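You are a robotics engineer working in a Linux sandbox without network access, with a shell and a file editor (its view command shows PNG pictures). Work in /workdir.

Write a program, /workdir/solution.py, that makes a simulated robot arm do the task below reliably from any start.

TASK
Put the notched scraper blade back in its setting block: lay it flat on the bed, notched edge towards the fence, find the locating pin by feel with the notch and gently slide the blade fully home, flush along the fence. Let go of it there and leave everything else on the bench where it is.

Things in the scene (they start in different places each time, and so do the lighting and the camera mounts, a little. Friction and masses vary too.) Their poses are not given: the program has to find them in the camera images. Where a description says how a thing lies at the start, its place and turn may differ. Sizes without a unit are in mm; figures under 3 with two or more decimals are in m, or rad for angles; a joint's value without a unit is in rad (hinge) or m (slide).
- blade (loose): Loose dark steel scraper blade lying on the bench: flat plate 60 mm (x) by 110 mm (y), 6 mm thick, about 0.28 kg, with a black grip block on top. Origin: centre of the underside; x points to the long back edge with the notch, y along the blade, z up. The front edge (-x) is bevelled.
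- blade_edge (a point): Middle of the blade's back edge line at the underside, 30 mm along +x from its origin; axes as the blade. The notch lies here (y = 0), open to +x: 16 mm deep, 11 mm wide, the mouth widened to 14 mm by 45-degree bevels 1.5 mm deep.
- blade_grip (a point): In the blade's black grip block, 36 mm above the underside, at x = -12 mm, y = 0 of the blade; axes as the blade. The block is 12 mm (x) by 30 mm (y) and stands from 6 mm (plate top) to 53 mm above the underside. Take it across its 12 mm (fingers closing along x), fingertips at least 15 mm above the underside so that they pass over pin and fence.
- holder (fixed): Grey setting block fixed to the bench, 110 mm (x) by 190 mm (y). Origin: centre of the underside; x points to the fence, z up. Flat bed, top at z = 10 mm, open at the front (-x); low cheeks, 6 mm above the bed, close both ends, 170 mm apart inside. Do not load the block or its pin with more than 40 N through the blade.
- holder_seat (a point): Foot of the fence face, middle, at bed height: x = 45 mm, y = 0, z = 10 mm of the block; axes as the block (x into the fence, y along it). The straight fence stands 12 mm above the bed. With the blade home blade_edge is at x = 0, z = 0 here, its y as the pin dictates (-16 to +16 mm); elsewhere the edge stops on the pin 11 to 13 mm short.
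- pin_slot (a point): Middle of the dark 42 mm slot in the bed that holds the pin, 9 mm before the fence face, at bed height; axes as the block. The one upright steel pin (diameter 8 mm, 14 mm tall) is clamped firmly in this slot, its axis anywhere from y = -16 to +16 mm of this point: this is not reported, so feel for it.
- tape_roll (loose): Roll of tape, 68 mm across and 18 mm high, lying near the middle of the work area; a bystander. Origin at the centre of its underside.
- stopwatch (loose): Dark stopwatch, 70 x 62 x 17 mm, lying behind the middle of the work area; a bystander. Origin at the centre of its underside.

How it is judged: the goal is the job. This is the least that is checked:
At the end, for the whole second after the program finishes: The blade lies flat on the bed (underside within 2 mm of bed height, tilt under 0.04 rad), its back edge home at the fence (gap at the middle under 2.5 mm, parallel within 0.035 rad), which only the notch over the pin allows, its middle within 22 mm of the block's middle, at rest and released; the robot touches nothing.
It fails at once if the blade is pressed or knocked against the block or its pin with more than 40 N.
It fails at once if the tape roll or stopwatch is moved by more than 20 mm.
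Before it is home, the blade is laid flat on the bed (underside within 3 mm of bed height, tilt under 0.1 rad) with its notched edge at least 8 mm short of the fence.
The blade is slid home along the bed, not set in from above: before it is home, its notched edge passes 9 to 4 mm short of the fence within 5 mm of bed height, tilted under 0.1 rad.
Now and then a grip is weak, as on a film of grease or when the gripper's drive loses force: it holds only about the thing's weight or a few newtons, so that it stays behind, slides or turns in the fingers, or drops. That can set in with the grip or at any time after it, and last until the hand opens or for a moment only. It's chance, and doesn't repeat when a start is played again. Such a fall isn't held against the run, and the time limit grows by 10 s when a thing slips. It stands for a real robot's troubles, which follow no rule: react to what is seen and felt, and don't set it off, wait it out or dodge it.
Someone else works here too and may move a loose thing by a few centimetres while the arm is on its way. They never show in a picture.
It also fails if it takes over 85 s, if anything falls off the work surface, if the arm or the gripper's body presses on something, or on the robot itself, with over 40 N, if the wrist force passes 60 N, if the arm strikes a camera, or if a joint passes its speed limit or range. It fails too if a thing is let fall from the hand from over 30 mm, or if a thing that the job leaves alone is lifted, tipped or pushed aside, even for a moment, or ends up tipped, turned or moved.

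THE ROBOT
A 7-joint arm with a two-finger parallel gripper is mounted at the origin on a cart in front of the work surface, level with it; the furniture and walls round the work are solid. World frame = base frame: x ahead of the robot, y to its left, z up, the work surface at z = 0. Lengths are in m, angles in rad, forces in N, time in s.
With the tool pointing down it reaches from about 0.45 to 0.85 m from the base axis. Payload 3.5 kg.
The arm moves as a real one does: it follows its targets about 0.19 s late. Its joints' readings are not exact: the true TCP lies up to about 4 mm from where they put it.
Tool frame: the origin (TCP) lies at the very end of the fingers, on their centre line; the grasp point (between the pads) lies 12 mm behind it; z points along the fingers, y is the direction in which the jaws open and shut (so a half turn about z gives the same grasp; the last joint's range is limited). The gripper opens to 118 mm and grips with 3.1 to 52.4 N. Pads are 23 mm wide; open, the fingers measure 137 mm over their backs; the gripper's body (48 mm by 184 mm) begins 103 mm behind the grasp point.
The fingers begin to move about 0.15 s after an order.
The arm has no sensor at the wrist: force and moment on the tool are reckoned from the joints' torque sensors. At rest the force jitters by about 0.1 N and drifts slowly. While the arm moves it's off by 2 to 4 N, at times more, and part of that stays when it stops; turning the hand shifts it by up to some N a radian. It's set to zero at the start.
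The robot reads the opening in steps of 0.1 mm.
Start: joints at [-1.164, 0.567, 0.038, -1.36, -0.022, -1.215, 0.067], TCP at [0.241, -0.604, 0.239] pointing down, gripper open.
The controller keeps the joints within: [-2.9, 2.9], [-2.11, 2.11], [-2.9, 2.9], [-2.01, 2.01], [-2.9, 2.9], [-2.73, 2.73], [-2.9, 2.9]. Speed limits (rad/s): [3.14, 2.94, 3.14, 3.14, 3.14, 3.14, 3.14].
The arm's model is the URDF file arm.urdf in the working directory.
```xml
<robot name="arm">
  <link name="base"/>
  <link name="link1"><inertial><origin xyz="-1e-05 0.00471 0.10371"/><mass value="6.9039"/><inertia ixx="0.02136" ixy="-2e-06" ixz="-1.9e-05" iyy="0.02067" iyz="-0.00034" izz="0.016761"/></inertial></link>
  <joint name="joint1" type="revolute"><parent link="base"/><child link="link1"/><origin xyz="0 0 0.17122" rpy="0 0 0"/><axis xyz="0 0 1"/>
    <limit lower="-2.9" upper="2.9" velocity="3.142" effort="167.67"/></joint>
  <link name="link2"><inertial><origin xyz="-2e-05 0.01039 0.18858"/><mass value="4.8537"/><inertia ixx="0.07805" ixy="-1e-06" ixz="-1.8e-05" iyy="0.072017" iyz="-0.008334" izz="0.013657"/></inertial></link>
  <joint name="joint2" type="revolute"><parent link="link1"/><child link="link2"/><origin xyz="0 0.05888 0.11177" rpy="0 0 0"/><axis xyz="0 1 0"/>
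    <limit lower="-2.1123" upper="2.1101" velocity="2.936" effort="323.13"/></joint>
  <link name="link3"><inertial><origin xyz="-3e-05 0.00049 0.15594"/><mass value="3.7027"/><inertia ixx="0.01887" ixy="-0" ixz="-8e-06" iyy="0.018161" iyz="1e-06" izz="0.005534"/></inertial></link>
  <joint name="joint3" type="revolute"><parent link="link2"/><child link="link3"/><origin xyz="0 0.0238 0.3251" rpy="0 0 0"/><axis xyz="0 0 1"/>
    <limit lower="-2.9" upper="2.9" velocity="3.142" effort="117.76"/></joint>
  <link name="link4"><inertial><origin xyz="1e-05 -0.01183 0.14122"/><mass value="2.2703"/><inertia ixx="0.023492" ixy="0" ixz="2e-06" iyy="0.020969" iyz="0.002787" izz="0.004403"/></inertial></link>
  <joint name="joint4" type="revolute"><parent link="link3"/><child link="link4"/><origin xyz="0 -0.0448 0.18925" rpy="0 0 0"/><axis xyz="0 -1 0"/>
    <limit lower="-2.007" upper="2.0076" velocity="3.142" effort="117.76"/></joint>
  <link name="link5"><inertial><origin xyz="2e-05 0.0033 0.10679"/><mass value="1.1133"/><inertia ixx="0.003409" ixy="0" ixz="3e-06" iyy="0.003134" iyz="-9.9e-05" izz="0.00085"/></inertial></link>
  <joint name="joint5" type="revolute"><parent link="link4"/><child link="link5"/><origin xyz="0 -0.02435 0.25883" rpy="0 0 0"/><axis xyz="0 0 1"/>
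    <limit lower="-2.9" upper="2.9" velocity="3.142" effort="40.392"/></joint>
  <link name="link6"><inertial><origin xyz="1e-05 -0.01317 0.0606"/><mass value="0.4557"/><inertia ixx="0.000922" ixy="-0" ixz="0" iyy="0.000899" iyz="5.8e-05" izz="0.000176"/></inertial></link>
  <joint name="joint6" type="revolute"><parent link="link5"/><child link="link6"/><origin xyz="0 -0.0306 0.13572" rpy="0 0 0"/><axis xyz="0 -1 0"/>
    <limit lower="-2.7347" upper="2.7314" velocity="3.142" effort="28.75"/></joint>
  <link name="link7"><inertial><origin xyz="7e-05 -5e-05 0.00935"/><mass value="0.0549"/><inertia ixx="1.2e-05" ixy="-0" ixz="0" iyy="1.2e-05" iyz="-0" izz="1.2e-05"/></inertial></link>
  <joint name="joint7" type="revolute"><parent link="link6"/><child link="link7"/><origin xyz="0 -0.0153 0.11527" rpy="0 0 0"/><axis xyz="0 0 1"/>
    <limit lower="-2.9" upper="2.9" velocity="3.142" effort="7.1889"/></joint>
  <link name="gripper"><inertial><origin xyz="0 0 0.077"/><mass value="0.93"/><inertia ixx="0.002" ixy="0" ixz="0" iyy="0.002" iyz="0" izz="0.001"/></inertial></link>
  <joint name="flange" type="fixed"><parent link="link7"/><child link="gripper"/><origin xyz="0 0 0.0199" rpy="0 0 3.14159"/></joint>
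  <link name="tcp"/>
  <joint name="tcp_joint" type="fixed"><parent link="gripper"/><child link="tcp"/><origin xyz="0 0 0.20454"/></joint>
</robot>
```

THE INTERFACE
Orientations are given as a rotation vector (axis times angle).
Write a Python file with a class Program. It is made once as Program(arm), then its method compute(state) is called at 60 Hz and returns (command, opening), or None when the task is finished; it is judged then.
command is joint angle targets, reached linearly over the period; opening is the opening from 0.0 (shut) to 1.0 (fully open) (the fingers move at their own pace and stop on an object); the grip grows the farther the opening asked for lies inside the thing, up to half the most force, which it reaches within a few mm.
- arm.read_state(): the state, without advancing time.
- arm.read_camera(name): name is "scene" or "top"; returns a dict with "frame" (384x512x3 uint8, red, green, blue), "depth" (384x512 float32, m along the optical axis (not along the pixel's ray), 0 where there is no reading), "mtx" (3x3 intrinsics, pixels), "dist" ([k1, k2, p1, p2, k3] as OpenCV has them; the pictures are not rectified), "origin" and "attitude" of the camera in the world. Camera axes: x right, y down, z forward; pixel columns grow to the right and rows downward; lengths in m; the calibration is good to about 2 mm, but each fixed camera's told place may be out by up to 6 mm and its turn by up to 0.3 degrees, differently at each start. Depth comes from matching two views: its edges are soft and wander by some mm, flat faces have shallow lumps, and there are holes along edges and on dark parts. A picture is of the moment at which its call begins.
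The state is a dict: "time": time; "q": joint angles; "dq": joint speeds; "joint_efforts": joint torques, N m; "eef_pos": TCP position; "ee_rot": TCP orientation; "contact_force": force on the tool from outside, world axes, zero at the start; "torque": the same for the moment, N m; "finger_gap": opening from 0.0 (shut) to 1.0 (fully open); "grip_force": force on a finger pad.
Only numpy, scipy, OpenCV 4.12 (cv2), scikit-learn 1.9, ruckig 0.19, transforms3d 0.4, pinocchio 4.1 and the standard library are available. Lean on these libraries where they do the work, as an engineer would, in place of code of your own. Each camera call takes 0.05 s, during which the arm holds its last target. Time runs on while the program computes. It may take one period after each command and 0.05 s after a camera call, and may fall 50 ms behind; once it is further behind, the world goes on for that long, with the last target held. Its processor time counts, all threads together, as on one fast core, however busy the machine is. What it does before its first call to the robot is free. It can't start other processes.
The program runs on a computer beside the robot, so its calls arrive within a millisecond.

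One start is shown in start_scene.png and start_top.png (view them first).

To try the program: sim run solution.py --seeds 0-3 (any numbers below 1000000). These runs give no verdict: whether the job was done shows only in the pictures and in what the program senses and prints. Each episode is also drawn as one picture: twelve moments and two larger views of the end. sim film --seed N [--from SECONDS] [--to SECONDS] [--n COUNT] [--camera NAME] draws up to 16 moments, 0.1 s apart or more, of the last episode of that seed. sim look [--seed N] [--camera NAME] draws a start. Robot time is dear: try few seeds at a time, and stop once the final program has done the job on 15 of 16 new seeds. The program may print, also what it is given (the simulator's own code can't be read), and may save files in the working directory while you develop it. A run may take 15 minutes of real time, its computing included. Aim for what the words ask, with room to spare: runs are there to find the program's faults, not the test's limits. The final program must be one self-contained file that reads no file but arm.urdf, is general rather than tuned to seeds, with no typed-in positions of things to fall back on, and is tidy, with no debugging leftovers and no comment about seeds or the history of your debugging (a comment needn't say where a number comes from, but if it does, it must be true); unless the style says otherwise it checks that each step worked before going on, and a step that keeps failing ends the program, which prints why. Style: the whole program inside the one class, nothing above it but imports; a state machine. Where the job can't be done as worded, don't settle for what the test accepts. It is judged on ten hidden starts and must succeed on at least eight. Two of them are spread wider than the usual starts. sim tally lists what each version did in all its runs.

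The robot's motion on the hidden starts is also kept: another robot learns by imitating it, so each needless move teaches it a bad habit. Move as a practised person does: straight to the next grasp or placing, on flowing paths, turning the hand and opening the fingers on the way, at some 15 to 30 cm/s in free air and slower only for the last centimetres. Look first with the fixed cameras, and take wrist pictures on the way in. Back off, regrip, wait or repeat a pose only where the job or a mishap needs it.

View /workdir/start_scene.png

View /workdir/start_top.png

```bash
cd /workdir; ls -la; sim --help; cat arm.urdf | head -50; nproc
```

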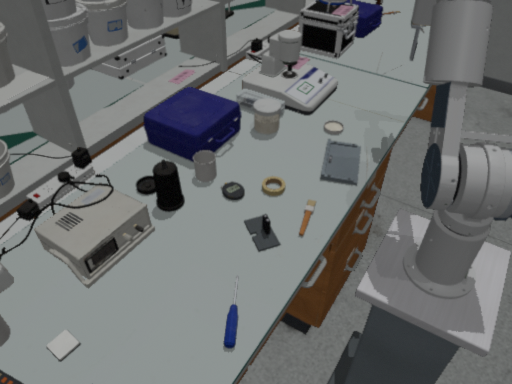

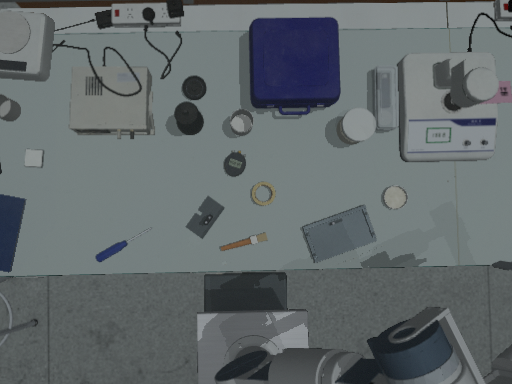

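```text
total 484
drwxr-xr-x  3 agent agent   4096 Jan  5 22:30 .
drwxr-xr-x 23 root  root    4096 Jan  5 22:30 ..
-rw-r--r--  1 agent agent   3471 Jan  1  1970 arm.urdf
drwxr-xr-x  2 agent agent   4096 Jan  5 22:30 pics
-rw-r--r--  1 agent agent 245537 Jan  1  1970 start_scene.png
-rw-r--r--  1 agent agent 231252 Jan  1  1970 start_top.png
usage: sim [-h] {run,look,film,tally} ...

positional arguments:
  {run,look,film,tally}

options:
  -h, --help            show this help message and exit
<robot name="arm">
  <link name="base"/>
  <link name="link1"><inertial><origin xyz="-1e-05 0.00471 0.10371"/><mass value="6.9039"/><inertia ixx="0.02136" ixy="-2e-06" ixz="-1.9e-05" iyy="0.02067" iyz="-0.00034" izz="0.016761"/></inertial></link>
  <joint name="joint1" type="revolute"><parent link="base"/><child link="link1"/><origin xyz="0 0 0.17122" rpy="0 0 0"/><axis xyz="0 0 1"/>
    <limit lower="-2.9" upper="2.9" velocity="3.142" effort="167.67"/></joint>
  <link name="link2"><inertial><origin xyz="-2e-05 0.01039 0.18858"/><mass value="4.8537"/><inertia ixx="0.07805" ixy="-1e-06" ixz="-1.8e-05" iyy="0.072017" iyz="-0.008334" izz="0.013657"/></inertial></link>
  <joint name="joint2" type="revolute"><parent link="link1"/><child link="link2"/><origin xyz="0 0.05888 0.11177" rpy="0 0 0"/><axis xyz="0 1 0"/>
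    <limit lower="-2.1123" upper="2.1101" velocity="2.936" effort="323.13"/></joint>
  <link name="link3"><inertial><origin xyz="-3e-05 0.00049 0.15594"/><mass value="3.7027"/><inertia ixx="0.01887" ixy="-0" ixz="-8e-06" iyy="0.018161" iyz="1e-06" izz="0.005534"/></inertial></link>
  <joint name="joint3" type="revolute"><parent link="link2"/><child link="link3"/><origin xyz="0 0.0238 0.3251" rpy="0 0 0"/><axis xyz="0 0 1"/>
    <limit lower="-2.9" upper="2.9" velocity="3.142" effort="117.76"/></joint>
  <link name="link4"><inertial><origin xyz="1e-05 -0.01183 0.14122"/><mass value="2.2703"/><inertia ixx="0.023492" ixy="0" ixz="2e-06" iyy="0.020969" iyz="0.002787" izz="0.004403"/></inertial></link>
  <joint name="joint4" type="revolute"><parent link="link3"/><child link="link4"/><origin xyz="0 -0.0448 0.18925" rpy="0 0 0"/><axis xyz="0 -1 0"/>
    <limit lower="-2.007" upper="2.0076" velocity="3.142" effort="117.76"/></joint>
  <link name="link5"><inertial><origin xyz="2e-05 0.0033 0.10679"/><mass value="1.1133"/><inertia ixx="0.003409" ixy="0" ixz="3e-06" iyy="0.003134" iyz="-9.9e-05" izz="0.00085"/></inertial></link>
  <joint name="joint5" type="revolute"><parent link="link4"/><child link="link5"/><origin xyz="0 -0.02435 0.25883" rpy="0 0 0"/><axis xyz="0 0 1"/>
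    <limit lower="-2.9" upper="2.9" velocity="3.142" effort="40.392"/></joint>
  <link name="link6"><inertial><origin xyz="1e-05 -0.01317 0.0606"/><mass value="0.4557"/><inertia ixx="0.000922" ixy="-0" ixz="0" iyy="0.000899" iyz="5.8e-05" izz="0.000176"/></inertial></link>
  <joint name="joint6" type="revolute"><parent link="link5"/><child link="link6"/><origin xyz="0 -0.0306 0.13572" rpy="0 0 0"/><axis xyz="0 -1 0"/>
    <limit lower="-2.7347" upper="2.7314" velocity="3.142" effort="28.75"/></joint>
  <link name="link7"><inertial><origin xyz="7e-05 -5e-05 0.00935"/><mass value="0.0549"/><inertia ixx="1.2e-05" ixy="-0" ixz="0" iyy="1.2e-05" iyz="-0" izz="1.2e-05"/></inertial></link>
  <joint name="joint7" type="revolute"><parent link="link6"/><child link="link7"/><origin xyz="0 -0.0153 0.11527" rpy="0 0 0"/><axis xyz="0 0 1"/>
    <limit lower="-2.9" upper="2.9" velocity="3.142" effort="7.1889"/></joint>
  <link name="gripper"><inertial><origin xyz="0 0 0.077"/><mass value="0.93"/><inertia ixx="0.002" ixy="0" ixz="0" iyy="0.002" iyz="0" izz="0.001"/></inertial></link>
  <joint name="flange" type="fixed"><parent link="link7"/><child link="gripper"/><origin xyz="0 0 0.0199" rpy="0 0 3.14159"/></joint>
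  <link name="tcp"/>
  <joint name="tcp_joint" type="fixed"><parent link="gripper"/><child link="tcp"/><origin xyz="0 0 0.20454"/></joint>
</robot>4
```

```bash
cd /workdir; for c in run look film tally; do sim $c --help; done; ls pics; python -c "import matplotlib; print(matplotlib.__version__)"; python -V
mkdir -p data
cat > grab.py <<'E'
import numpy as np, pickle, time, os
class Program:
    def __init__(s, arm):
        s.arm=arm
    def compute(s, st):
        d={'st':st}
        for n in ('top','scene'):
            d[n]=[s.arm.read_camera(n) for _ in range(3)]
        k='%.5f'%d['top'][0]['origin'][0]
        pickle.dump(d,open('data/g_%s.pkl'%k,'wb'))
        print(k)
        return None
E
sim run grab.py --seeds 0-11
```

```text
usage: sim run [-h] [--seeds SEEDS] [--film] program

positional arguments:
  program

options:
  -h, --help     show this help message and exit
  --seeds SEEDS
  --film
usage: sim look [-h] [--seed SEED] [--camera CAMERA]

options:
  -h, --help       show this help message and exit
  --seed SEED
  --camera CAMERA
usage: sim film [-h] [--seed SEED] [--from START] [--to STOP] [--n N]
                [--camera CAMERA]

options:
  -h, --help       show this help message and exit
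  --seed SEED
  --from START
  --to STOP
  --n N
  --camera CAMERA
usage: sim tally [-h] [program]

positional arguments:
  program

options:
  -h, --help  show this help message and exit
Python 3.13.15
seed 0: ran (1.6 s)
  peaks (forces smoothed over 0.04 s; joint_speed as a share of its limit): {'wrist_N': 0.02, 'joint_speed': 0.0}
  printed:
    0.44704
seed 1: ran (1.6 s)
  peaks (forces smoothed over 0.04 s; joint_speed as a share of its limit): {'wrist_N': 0.02, 'joint_speed': 0.0}
  printed:
    0.44682
seed 2: ran (1.6 s)
  peaks (forces smoothed over 0.04 s; joint_speed as a share of its limit): {'wrist_N': 0.02, 'joint_speed': 0.0}
  printed:
    0.43309
seed 3: ran (1.6 s)
  peaks (forces smoothed over 0.04 s; joint_speed as a share of its limit): {'wrist_N': 0.02, 'joint_speed': 0.0}
  printed:
    0.44834
seed 4: ran (1.6 s)
  peaks (forces smoothed over 0.04 s; joint_speed as a share of its limit): {'wrist_N': 0.02, 'joint_speed': 0.0}
  printed:
    0.44901
seed 5: ran (1.6 s)
  peaks (forces smoothed over 0.04 s; joint_speed as a share of its limit): {'wrist_N': 0.02, 'joint_speed': 0.0}
  printed:
    0.42343
seed 6: ran (1.6 s)
  peaks (forces smoothed over 0.04 s; joint_speed as a share of its limit): {'wrist_N': 0.02, 'joint_speed': 0.0}
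  printed:
    0.43121
seed 7: ran (1.6 s)
  peaks (forces smoothed over 0.04 s; joint_speed as a share of its limit): {'wrist_N': 0.02, 'joint_speed': 0.0}
  printed:
    0.44814
seed 8: ran (1.6 s)
  peaks (forces smoothed over 0.04 s; joint_speed as a share of its limit): {'wrist_N': 0.02, 'joint_speed': 0.0}
  printed:
    0.42230
seed 9: ran (1.6 s)
  peaks (forces smoothed over 0.04 s; joint_speed as a share of its limit): {'wrist_N': 0.02, 'joint_speed': 0.0}
  printed:
    0.42103
seed 10: ran (1.6 s)
  peaks (forces smoothed over 0.04 s; joint_speed as a share of its limit): {'wrist_N': 0.02, 'joint_speed': 0.0}
  printed:
    0.43604
seed 11: ran (1.6 s)
  peaks (forces smoothed over 0.04 s; joint_speed as a share of its limit): {'wrist_N': 0.02, 'joint_speed': 0.0}
  printed:
    0.42435
12 run
Traceback (most recent call last):
  File "<string>", line 1, in <module>
    import matplotlib; print(matplotlib.__version__)
    ^^^^^^^^^^^^^^^^^
ModuleNotFoundError: No module named 'matplotlib'
```

```bash
cd /workdir; i=0; for k in 0.44704 0.44682 0.43309 0.44834 0.44901 0.42343 0.43121 0.44814 0.42230 0.42103 0.43604 0.42435; do mv data/g_$k.pkl data/s$i.pkl; i=$((i+1)); done; ls pics
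cat > v.py <<'E'
import pickle,numpy as np,cv2
np.set_printoptions(precision=4,suppress=True)
D=[pickle.load(open(f'data/s{i}.pkl','rb')) for i in range(12)]
print(D[0]['st'])
for d in D[:3]:
  for n in('top','scene'):
    c=d[n][0]; print({k:v for k,v in c.items() if k not in('frame','depth')})
for n in('top','scene'):
  im=np.vstack([np.hstack([D[r*3+c][n][0]['frame'] for c in range(3)]) for r in range(4)])
  cv2.imwrite(f'all_{n}.png',im[...,::-1])
E
python v.py
```

View /workdir/all_top.png

View /workdir/all_scene.png

```text
{'time': 0.0, 'q': array([-1.1642,  0.5674,  0.0386, -1.3606, -0.022 , -1.2153,  0.067 ]), 'dq': array([-0.002 , -0.0007, -0.0017, -0.    ,  0.0012,  0.0033,  0.0004]), 'joint_efforts': array([ -0.021 , -39.1908,  -1.6574,  11.8656,  -0.5757,   0.0094,
         0.0205]), 'eef_pos': array([ 0.2409, -0.6034,  0.2378]), 'ee_rot': array([-2.6002,  1.7617,  0.0017]), 'contact_force': array([0., 0., 0.]), 'torque': array([-0.0042, -0.0027, -0.0064]), 'grip_force': 0.0, 'finger_gap': 0.9999575983717776}
{'mtx': array([[479.014 ,   0.    , 238.6005],
       [  0.    , 479.014 , 190.7266],
       [  0.    ,   0.    ,   1.    ]]), 'dist': array([-0.0161,  0.    ,  0.    ,  0.    ,  0.    ]), 'origin': array([0.447 , 0.0574, 1.3677]), 'attitude': array([-2.199,  2.193, -0.058])}
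{'mtx': array([[417.7668,   0.    , 255.2352],
       [  0.    , 417.7668, 186.9417],
       [  0.    ,   0.    ,   1.    ]]), 'dist': array([-0.0623,  0.    ,  0.    ,  0.    ,  0.    ]), 'origin': array([0.0398, 0.7643, 0.8007]), 'attitude': array([-0.6758,  2.5801, -1.1655])}
{'mtx': array([[479.014 ,   0.    , 238.6005],
       [  0.    , 479.014 , 190.7266],
       [  0.    ,   0.    ,   1.    ]]), 'dist': array([-0.0161,  0.    ,  0.    ,  0.    ,  0.    ]), 'origin': array([0.4468, 0.0467, 1.3632]), 'attitude': array([-2.1896,  2.2321, -0.0367])}
{'mtx': array([[417.7668,   0.    , 255.2352],
       [  0.    , 417.7668, 186.9417],
       [  0.    ,   0.    ,   1.    ]]), 'dist': array([-0.0623,  0.    ,  0.    ,  0.    ,  0.    ]), 'origin': array([0.056 , 0.7827, 0.8034]), 'attitude': array([-0.7476,  2.5569, -1.1576])}
{'mtx': array([[479.014 ,   0.    , 238.6005],
       [  0.    , 479.014 , 190.7266],
       [  0.    ,   0.    ,   1.    ]]), 'dist': array([-0.0161,  0.    ,  0.    ,  0.    ,  0.    ]), 'origin': array([0.4331, 0.0392, 1.392 ]), 'attitude': array([-2.1621,  2.2269, -0.05  ])}
{'mtx': array([[417.7668,   0.    , 255.2352],
       [  0.    , 417.7668, 186.9417],
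       [  0.    ,   0.    ,   1.    ]]), 'dist': array([-0.0623,  0.    ,  0.    ,  0.    ,  0.    ]), 'origin': array([0.0352, 0.764 , 0.8093]), 'attitude': array([-0.7396,  2.5688, -1.1613])}
```

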